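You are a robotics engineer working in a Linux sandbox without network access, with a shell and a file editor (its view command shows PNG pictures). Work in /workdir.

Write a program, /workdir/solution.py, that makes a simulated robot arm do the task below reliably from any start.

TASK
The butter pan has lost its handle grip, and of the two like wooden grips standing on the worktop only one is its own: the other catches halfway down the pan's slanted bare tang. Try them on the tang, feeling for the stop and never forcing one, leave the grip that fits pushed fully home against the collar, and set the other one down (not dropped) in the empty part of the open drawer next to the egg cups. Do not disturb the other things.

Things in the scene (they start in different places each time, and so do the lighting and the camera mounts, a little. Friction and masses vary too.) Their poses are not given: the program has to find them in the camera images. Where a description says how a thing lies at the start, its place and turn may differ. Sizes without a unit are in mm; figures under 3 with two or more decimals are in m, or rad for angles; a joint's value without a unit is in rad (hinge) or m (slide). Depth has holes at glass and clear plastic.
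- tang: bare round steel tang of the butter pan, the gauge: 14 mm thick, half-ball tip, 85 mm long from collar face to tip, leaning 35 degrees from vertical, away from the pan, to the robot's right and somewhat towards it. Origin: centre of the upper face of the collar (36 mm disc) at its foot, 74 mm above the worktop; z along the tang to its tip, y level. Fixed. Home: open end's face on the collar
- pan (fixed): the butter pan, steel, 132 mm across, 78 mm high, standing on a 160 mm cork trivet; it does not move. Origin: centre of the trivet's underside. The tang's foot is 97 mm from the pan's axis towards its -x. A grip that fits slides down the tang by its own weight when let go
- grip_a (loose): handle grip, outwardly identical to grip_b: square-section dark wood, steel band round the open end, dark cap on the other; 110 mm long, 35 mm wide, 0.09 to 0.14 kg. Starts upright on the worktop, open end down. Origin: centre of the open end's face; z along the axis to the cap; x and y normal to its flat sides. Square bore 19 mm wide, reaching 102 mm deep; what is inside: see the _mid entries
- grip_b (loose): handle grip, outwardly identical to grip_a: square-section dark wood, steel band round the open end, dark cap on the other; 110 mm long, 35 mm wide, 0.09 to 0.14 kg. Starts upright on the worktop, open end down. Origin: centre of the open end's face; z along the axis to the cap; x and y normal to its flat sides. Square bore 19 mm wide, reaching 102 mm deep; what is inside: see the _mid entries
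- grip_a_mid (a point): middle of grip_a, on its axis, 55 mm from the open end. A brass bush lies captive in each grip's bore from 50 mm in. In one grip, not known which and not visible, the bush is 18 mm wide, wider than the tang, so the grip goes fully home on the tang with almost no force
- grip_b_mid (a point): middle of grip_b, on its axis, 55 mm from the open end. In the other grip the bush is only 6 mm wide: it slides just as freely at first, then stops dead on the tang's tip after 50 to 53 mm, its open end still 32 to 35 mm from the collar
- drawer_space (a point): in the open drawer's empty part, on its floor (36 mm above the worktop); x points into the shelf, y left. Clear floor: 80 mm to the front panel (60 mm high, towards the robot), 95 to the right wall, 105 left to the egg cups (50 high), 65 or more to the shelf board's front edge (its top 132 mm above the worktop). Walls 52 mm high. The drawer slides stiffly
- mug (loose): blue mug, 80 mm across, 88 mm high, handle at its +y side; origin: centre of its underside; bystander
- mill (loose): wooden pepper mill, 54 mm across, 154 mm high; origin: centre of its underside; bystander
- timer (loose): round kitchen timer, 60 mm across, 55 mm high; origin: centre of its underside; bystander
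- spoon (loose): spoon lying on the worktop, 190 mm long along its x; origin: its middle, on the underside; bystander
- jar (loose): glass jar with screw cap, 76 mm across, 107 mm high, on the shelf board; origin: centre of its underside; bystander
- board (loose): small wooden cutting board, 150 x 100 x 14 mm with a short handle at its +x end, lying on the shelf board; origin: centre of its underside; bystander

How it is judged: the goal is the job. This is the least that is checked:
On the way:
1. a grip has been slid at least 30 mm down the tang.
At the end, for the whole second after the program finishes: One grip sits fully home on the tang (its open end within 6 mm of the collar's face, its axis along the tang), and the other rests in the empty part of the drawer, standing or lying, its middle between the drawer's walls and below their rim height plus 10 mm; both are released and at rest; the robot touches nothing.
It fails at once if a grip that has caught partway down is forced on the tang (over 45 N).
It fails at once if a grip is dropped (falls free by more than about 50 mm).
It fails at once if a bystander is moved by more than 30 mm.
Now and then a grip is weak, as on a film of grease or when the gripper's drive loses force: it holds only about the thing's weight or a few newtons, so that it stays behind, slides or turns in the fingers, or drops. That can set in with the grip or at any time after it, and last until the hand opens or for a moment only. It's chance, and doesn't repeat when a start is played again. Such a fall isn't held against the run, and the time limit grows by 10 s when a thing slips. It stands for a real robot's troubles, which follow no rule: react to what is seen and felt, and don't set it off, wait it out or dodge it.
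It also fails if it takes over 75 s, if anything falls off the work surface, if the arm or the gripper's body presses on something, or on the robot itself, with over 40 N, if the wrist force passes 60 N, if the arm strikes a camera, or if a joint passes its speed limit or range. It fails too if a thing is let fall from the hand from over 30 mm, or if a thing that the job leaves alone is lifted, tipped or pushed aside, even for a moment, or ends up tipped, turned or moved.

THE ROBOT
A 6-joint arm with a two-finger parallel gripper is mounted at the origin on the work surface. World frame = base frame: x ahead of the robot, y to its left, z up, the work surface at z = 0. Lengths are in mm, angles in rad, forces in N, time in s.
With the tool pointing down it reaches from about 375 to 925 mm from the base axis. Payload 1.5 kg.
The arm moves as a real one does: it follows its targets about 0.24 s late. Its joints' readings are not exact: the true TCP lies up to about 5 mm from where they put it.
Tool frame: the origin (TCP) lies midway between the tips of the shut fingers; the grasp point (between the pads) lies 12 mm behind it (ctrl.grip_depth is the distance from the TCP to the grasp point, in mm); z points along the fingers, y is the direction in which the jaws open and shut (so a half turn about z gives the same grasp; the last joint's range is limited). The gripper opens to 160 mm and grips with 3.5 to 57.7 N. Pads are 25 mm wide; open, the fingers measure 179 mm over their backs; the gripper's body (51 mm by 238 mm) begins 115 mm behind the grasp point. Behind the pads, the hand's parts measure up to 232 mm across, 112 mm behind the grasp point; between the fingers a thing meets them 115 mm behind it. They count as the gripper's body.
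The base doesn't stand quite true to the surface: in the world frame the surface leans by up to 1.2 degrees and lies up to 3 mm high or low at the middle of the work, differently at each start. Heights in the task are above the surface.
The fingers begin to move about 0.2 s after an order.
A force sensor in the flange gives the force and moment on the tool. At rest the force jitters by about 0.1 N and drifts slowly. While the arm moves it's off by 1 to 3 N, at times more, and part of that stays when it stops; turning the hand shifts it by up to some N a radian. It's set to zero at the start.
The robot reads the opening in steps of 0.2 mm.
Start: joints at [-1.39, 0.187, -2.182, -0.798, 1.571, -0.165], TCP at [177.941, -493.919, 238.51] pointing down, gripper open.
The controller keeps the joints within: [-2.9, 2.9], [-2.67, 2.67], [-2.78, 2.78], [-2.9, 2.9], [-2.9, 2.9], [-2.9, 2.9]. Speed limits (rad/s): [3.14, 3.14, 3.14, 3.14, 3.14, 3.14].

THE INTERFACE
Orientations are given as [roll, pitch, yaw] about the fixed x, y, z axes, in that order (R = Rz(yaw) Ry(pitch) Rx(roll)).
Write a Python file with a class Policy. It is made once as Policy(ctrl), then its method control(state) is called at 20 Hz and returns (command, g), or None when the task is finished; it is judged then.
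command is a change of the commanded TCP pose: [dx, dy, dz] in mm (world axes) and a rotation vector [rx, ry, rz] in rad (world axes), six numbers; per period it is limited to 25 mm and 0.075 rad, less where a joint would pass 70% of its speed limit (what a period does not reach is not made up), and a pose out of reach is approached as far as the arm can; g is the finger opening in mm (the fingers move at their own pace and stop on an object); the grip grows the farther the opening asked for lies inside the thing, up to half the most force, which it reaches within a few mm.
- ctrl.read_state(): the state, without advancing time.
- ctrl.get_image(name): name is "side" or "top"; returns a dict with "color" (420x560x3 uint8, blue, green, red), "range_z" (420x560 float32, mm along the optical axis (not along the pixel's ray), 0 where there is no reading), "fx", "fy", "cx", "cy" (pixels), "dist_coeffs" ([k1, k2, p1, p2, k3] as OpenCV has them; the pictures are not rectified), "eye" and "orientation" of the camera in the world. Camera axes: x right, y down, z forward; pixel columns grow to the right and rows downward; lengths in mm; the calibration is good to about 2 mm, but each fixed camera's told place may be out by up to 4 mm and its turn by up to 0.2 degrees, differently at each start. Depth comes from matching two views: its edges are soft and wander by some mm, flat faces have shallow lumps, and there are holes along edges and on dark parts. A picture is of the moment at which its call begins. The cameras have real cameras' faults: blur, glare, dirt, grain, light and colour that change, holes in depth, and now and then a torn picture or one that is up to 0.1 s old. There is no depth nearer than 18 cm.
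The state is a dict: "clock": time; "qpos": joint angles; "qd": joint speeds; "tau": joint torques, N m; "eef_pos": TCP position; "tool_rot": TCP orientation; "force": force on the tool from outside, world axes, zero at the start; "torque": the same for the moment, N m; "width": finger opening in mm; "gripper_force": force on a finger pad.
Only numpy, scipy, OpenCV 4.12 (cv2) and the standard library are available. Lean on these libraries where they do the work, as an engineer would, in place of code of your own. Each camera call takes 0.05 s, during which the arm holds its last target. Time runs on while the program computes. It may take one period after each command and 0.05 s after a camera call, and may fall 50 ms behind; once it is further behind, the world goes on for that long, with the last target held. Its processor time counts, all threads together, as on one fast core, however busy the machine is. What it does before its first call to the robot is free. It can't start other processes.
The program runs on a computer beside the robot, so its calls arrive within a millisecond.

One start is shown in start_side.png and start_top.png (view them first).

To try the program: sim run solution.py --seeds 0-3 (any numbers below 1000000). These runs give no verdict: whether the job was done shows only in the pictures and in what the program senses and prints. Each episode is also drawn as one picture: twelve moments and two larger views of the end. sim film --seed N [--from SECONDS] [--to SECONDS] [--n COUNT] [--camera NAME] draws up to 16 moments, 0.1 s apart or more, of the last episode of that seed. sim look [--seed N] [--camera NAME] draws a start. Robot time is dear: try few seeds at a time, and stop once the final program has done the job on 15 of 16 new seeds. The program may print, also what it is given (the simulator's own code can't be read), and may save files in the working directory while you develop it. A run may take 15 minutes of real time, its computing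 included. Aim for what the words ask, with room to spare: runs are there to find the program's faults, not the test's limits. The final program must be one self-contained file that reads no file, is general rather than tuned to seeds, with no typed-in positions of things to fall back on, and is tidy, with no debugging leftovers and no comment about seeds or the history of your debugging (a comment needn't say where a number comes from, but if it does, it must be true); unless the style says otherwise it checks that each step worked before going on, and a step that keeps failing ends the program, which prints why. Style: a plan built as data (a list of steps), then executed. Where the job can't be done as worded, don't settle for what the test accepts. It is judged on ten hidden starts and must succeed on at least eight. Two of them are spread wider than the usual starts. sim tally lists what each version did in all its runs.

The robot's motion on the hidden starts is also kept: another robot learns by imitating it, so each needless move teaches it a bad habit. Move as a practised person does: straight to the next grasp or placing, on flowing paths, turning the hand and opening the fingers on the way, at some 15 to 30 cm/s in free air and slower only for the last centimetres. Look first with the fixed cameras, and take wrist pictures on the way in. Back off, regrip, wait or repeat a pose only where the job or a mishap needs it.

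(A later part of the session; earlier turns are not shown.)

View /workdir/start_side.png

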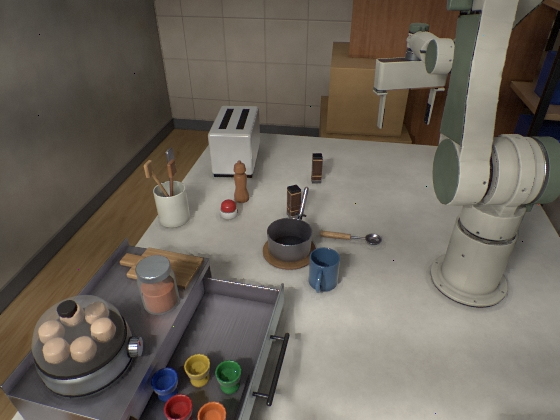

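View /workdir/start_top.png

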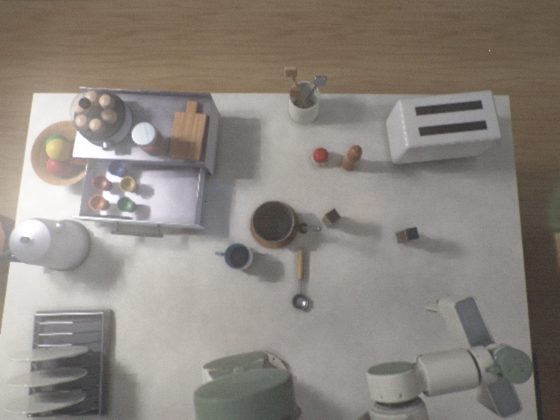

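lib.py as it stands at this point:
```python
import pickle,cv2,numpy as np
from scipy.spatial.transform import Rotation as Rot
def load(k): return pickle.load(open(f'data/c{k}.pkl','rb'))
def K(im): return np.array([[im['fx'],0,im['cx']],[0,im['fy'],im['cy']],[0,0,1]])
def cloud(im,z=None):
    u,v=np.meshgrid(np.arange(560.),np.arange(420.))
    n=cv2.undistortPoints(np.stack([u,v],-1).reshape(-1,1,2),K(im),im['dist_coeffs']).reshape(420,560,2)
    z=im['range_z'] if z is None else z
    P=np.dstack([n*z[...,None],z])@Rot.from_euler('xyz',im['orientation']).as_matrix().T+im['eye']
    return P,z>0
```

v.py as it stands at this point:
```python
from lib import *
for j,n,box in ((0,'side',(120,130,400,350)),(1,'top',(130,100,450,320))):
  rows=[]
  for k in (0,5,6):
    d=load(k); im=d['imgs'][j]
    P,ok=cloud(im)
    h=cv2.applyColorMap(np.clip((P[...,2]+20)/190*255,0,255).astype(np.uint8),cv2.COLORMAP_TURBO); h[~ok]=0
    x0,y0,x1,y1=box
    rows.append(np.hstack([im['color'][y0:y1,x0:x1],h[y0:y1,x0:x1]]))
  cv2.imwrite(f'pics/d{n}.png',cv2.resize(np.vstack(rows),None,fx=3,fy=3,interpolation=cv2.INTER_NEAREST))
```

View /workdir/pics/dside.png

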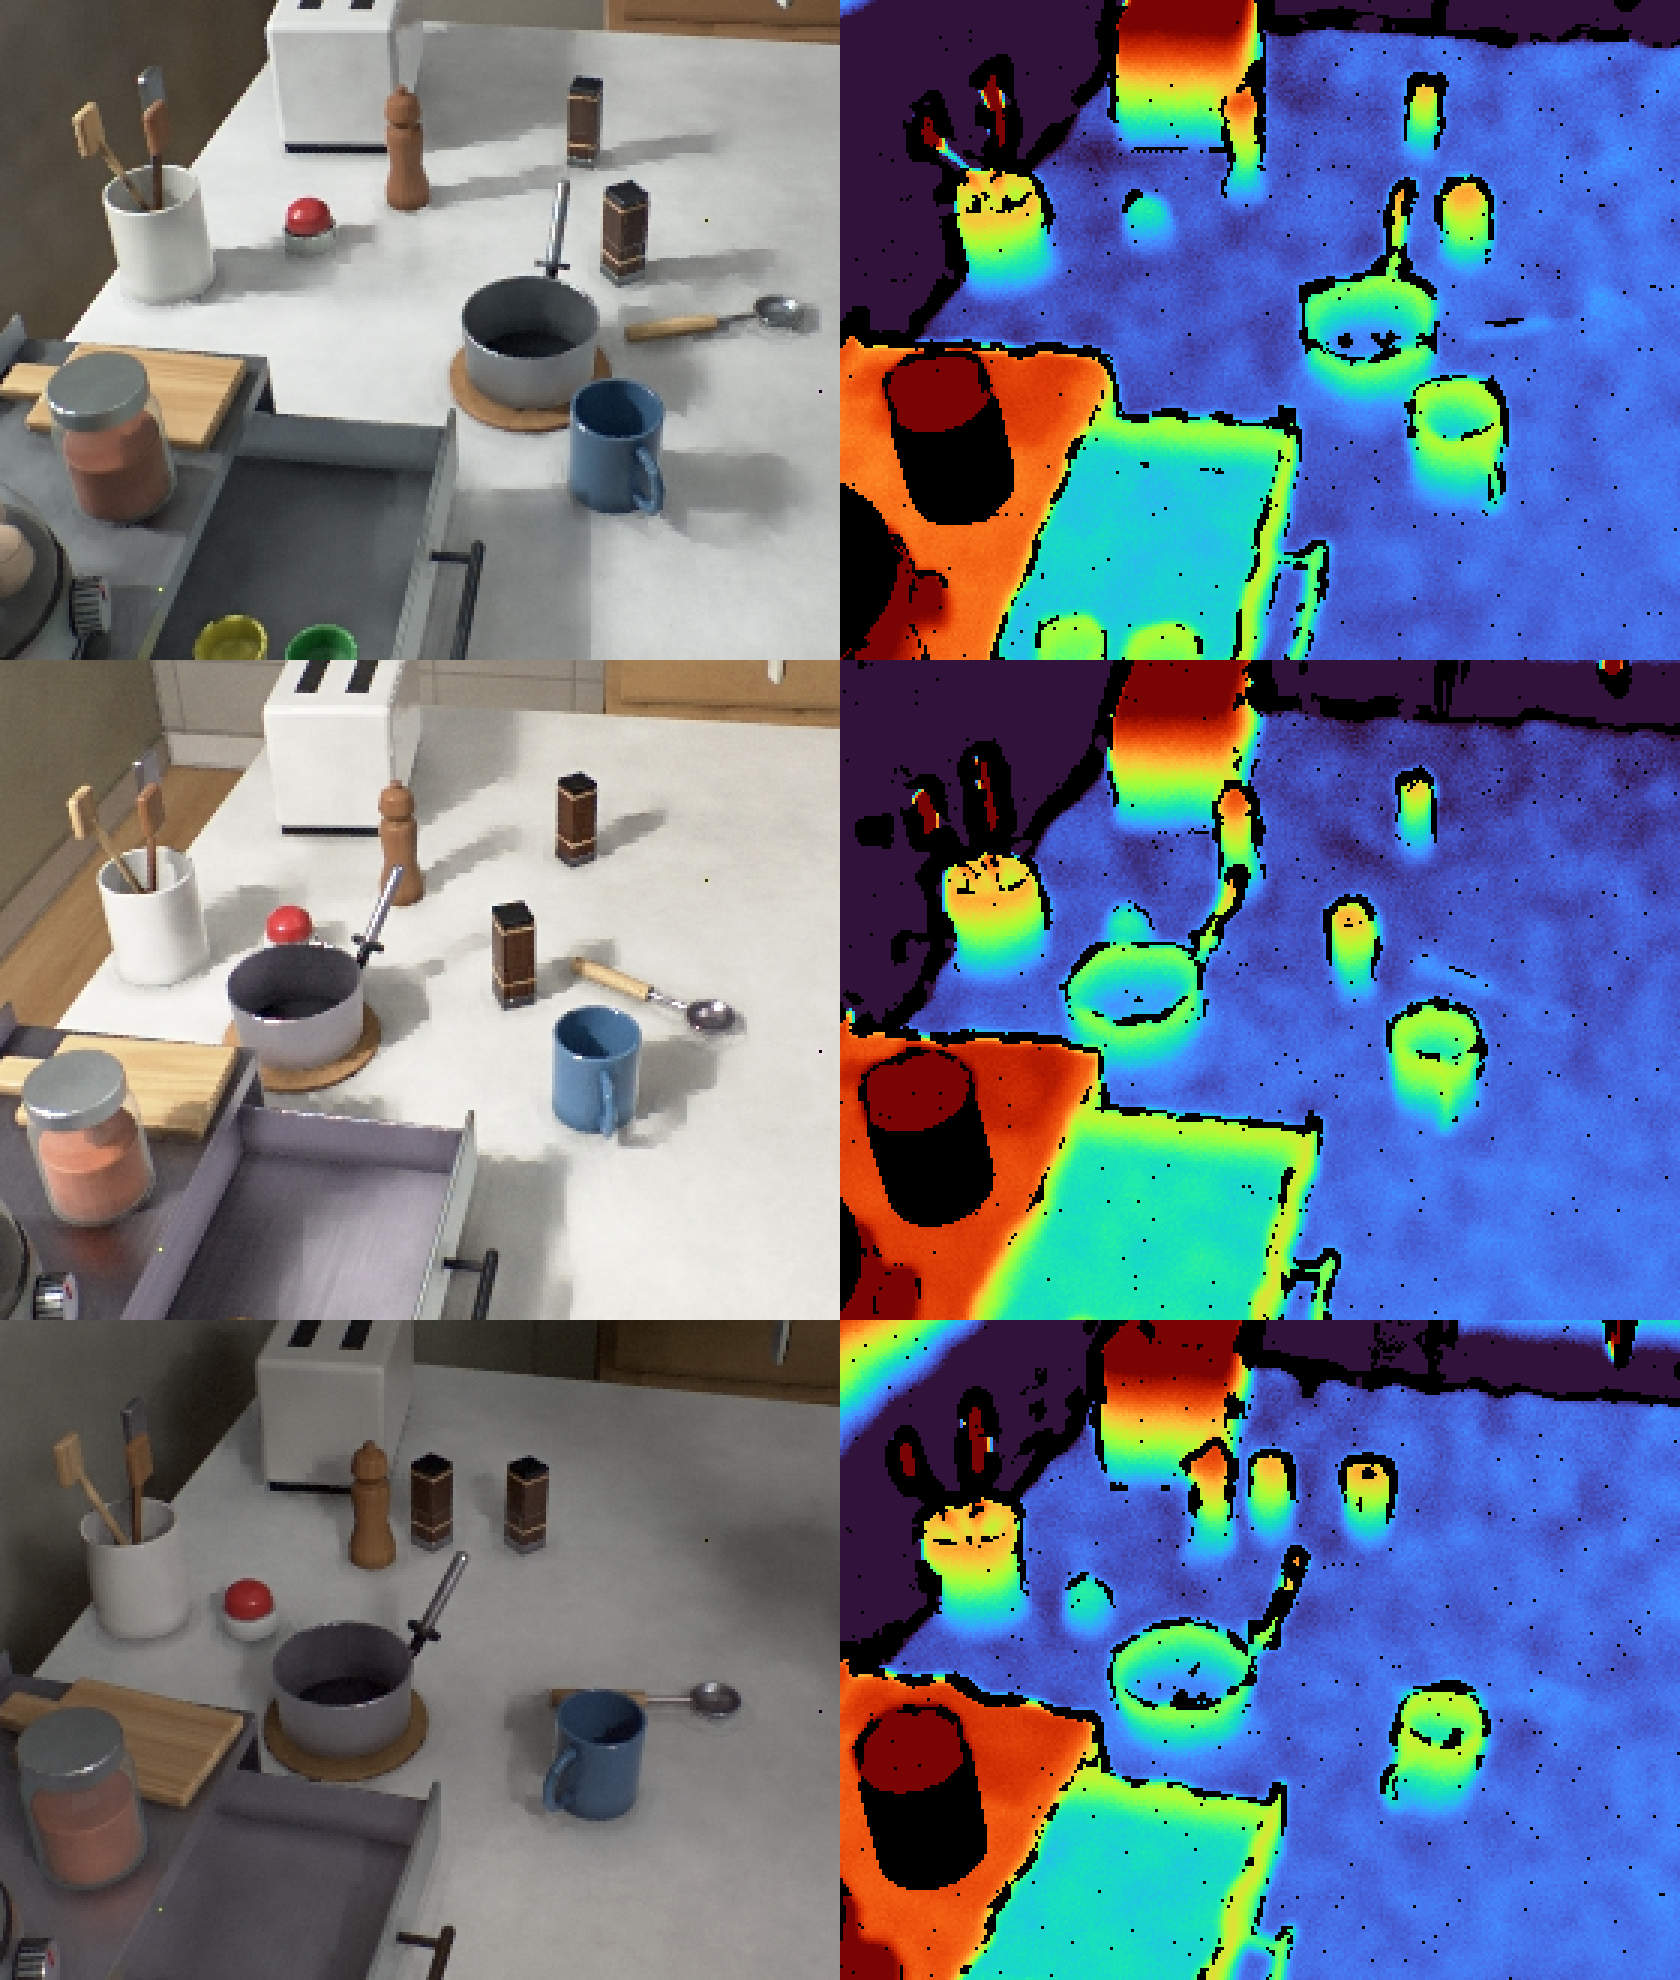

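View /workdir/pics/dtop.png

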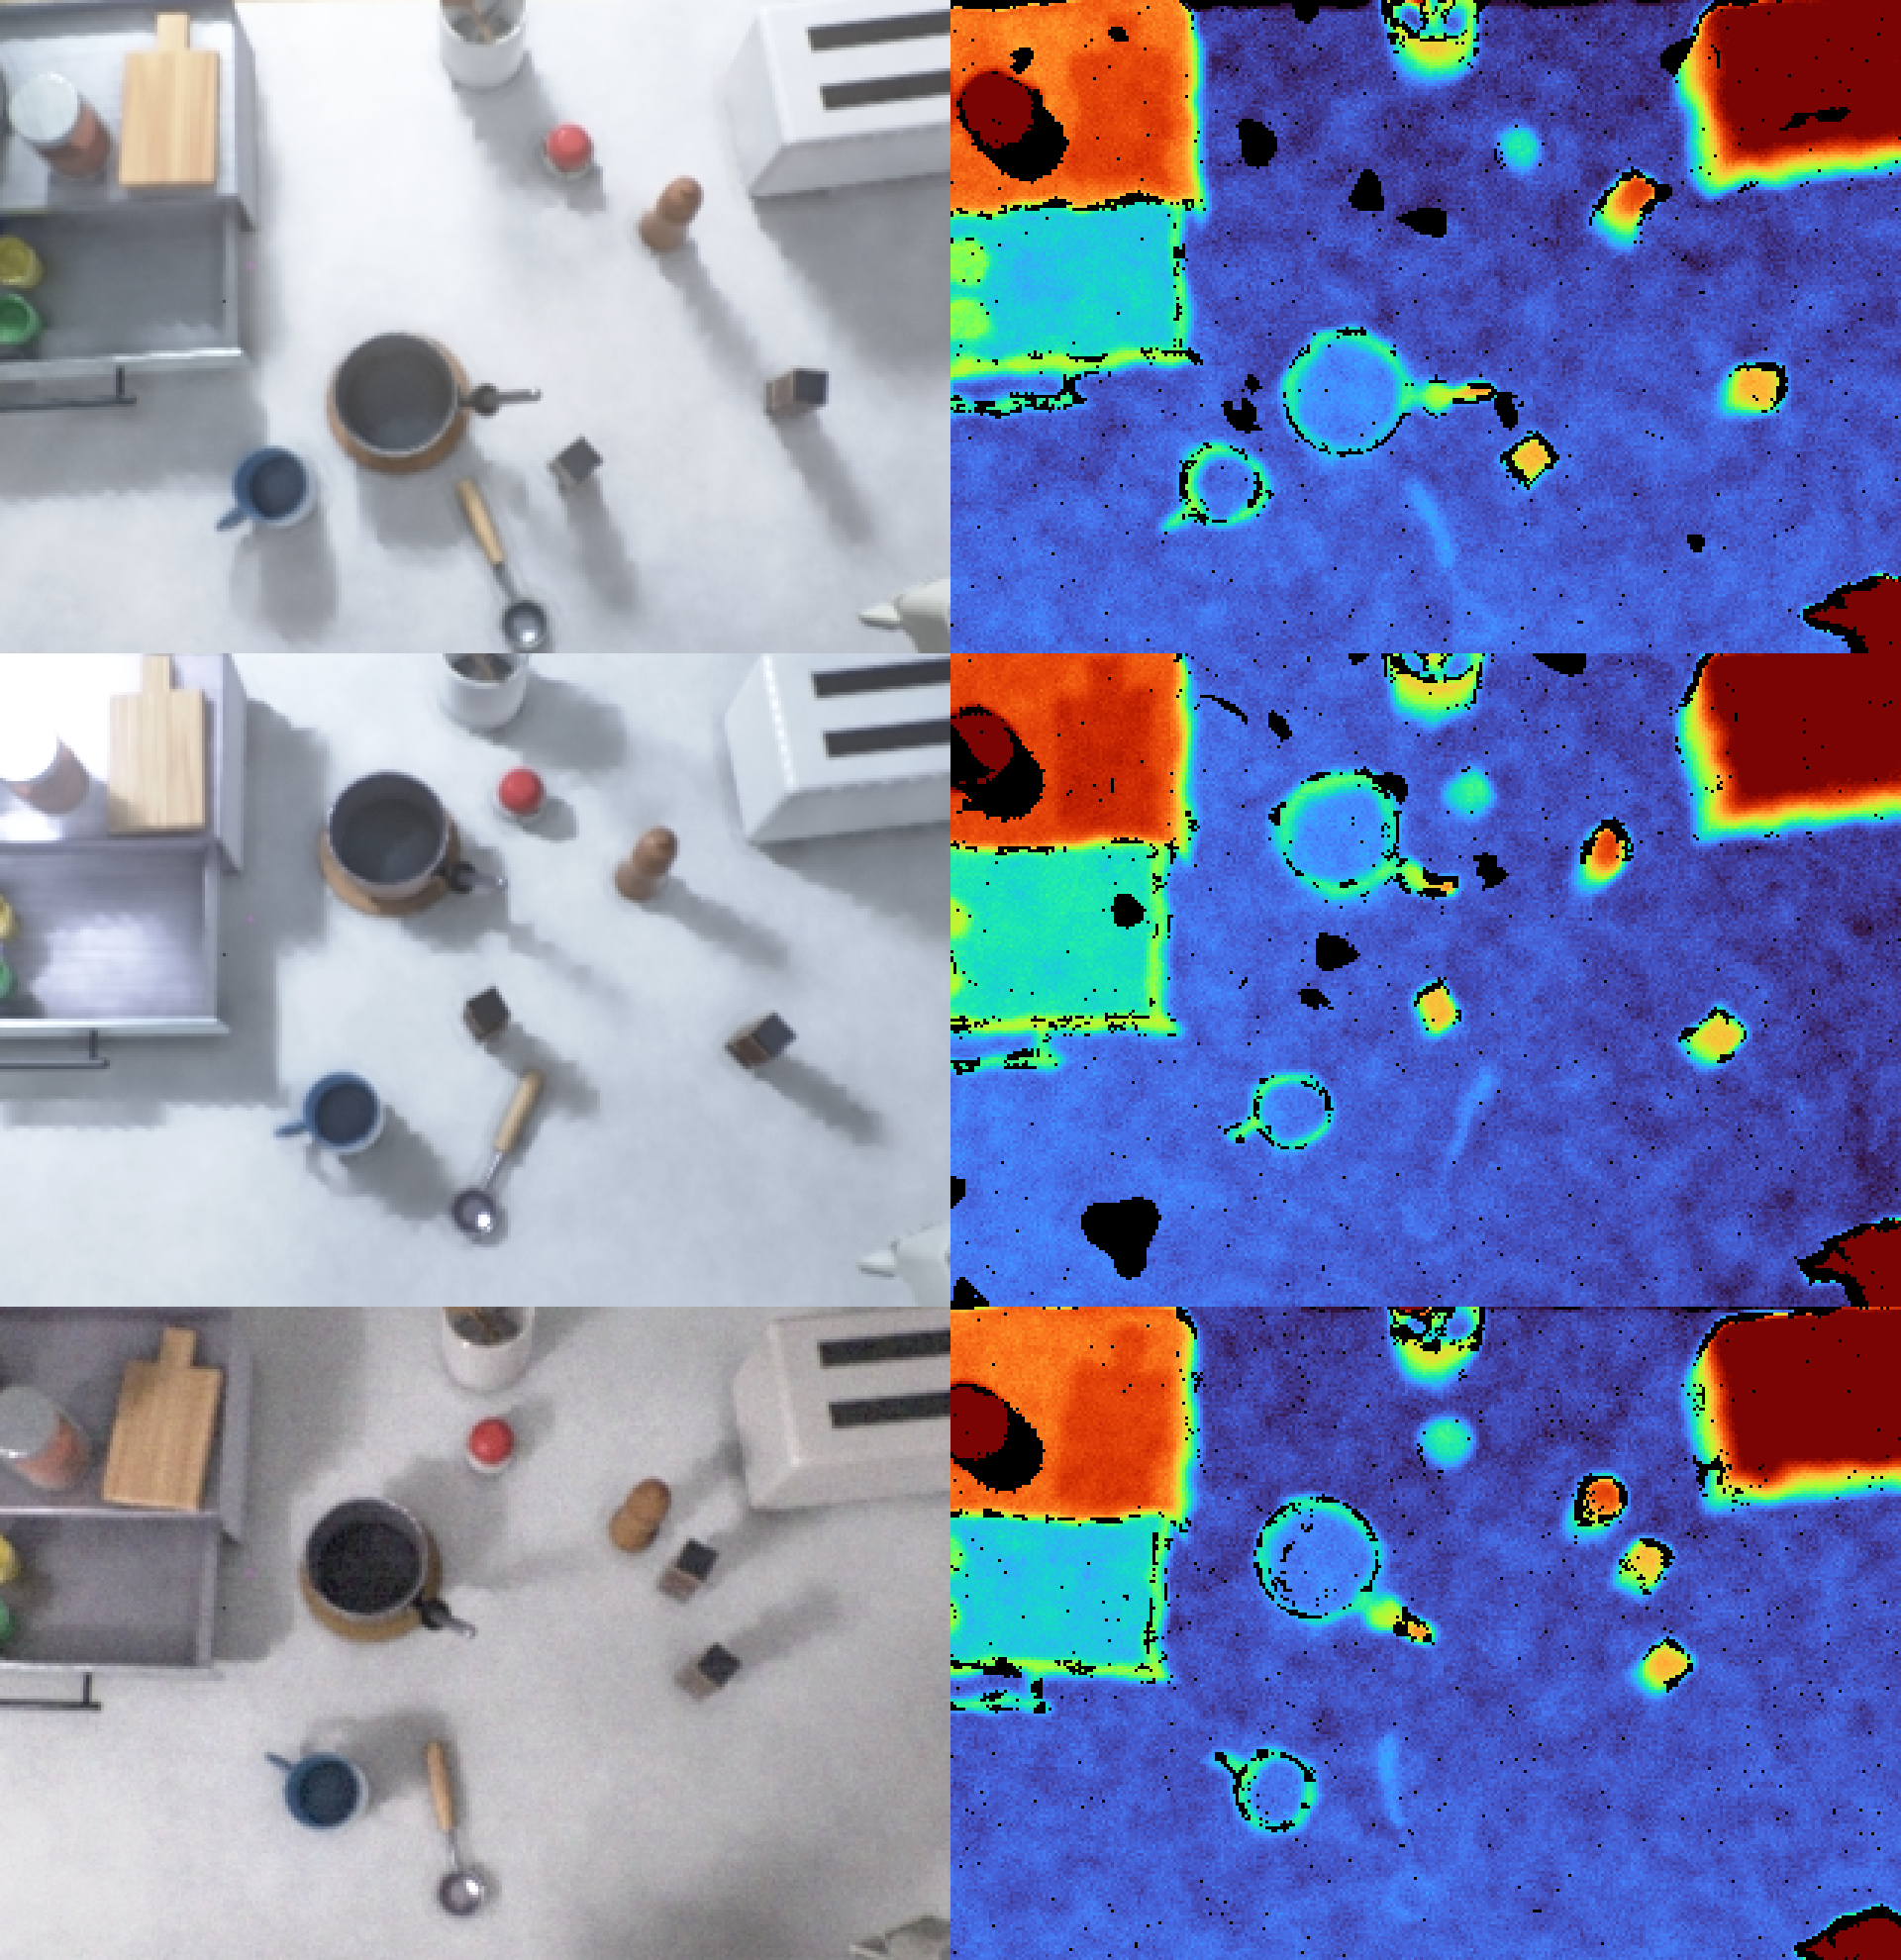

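```bash
cd /workdir; cat > v.py <<'E'
from lib import *
from scipy.optimize import least_squares
rows=[]
for k in range(8):
    d=load(k)
    for j in (0,1):
        ims=d['imgs'][j::2]
        Z=np.array([i['range_z'] for i in ims]); 
        P,ok=cloud(ims[0])
        m=ok&(abs(P[...,2])<20)&(P[...,0]>250)&(P[...,0]<800)&(abs(P[...,1])<450)
        p=P[m]; A=np.c_[p[:,0]-550,p[:,1],np.ones(len(p))]; w=np.ones(len(p),bool)
        for _ in range(4):
            c=np.linalg.lstsq(A[w],p[w,2],rcond=None)[0]; r=p[:,2]-A@c; w=abs(r)<2.5*r[w].std()
        mm=m&(Z>0).all(0)
        print(k,j,np.degrees(c[:2]).round(2),c[2].round(1),r[w].std().round(2),'temporal',Z[:,mm].std(0).mean().round(2),[round(float(i['color'].mean()),1) for i in ims])
for j,box in ((0,(245,145,345,275)),(1,(235,185,365,270))):
  t=[]
  for k in (0,2,4,6):
    c=np.mean([i['color'] for i in load(k)['imgs'][j::2]],0).astype(np.uint8)
    x0,y0,x1,y1=box
    if j==0 and k==6: x0-=30;x1-=30
    t.append(cv2.resize(c[y0:y1,x0:x1],None,fx=7,fy=7,interpolation=cv2.INTER_CUBIC))
  cv2.imwrite(f'pics/z{j}.png',np.vstack([np.hstack(t[:2]),np.hstack(t[2:])]))
E
python3 v.py
```

View /workdir/pics/z0.png

View /workdir/pics/z1.png

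```text
0 0 [-1.   -0.18] -0.0 2.77 temporal 2.46 [128.0, 130.8, 127.9, 127.4]
0 1 [-1.03  0.16] -2.3 3.62 temporal 2.57 [154.9, 157.8, 155.3, 155.3]
1 0 [1.35 0.09] -1.8 2.78 temporal 2.68 [97.5, 97.5, 98.5, 97.5]
1 1 [1.13 0.22] 1.9 3.5 temporal 2.52 [144.8, 144.8, 147.3, 142.0]
2 0 [0.33 0.82] -2.1 2.96 temporal 2.64 [102.9, 102.4, 102.4, 102.4]
2 1 [0.34 0.9 ] 0.4 3.54 temporal 2.55 [126.9, 131.1, 127.9, 127.9]
3 0 [-0.19  0.76] 1.3 2.65 temporal 2.47 [106.6, 106.6, 109.9, 106.6]
3 1 [0.02 0.75] 8.1 3.27 temporal 2.4 [139.2, 140.4, 139.2, 142.2]
4 0 [-0.7  -0.13] -2.7 2.85 temporal 2.46 [87.2, 87.7, 87.8, 88.6]
4 1 [-0.71 -0.24] 3.5 3.48 temporal 2.52 [130.5, 132.1, 134.1, 132.1]
5 0 [-0.15  1.  ] 3.0 2.71 temporal 2.44 [147.1, 144.0, 142.0, 144.0]
5 1 [0.01 0.99] 2.1 3.31 temporal 2.49 [164.2, 165.8, 169.8, 163.0]
6 0 [-0.67  0.23] 2.4 2.72 temporal 2.51 [99.3, 98.4, 98.8, 99.0]
6 1 [-0.83  0.02] -2.9 3.43 temporal 2.53 [140.8, 138.9, 138.5, 138.8]
7 0 [0.69 0.92] 2.3 2.8 temporal 2.54 [131.0, 128.5, 132.0, 132.3]
7 1 [0.73 0.92] 5.3 3.52 temporal 2.44 [133.4, 135.3, 136.6, 136.3]
```

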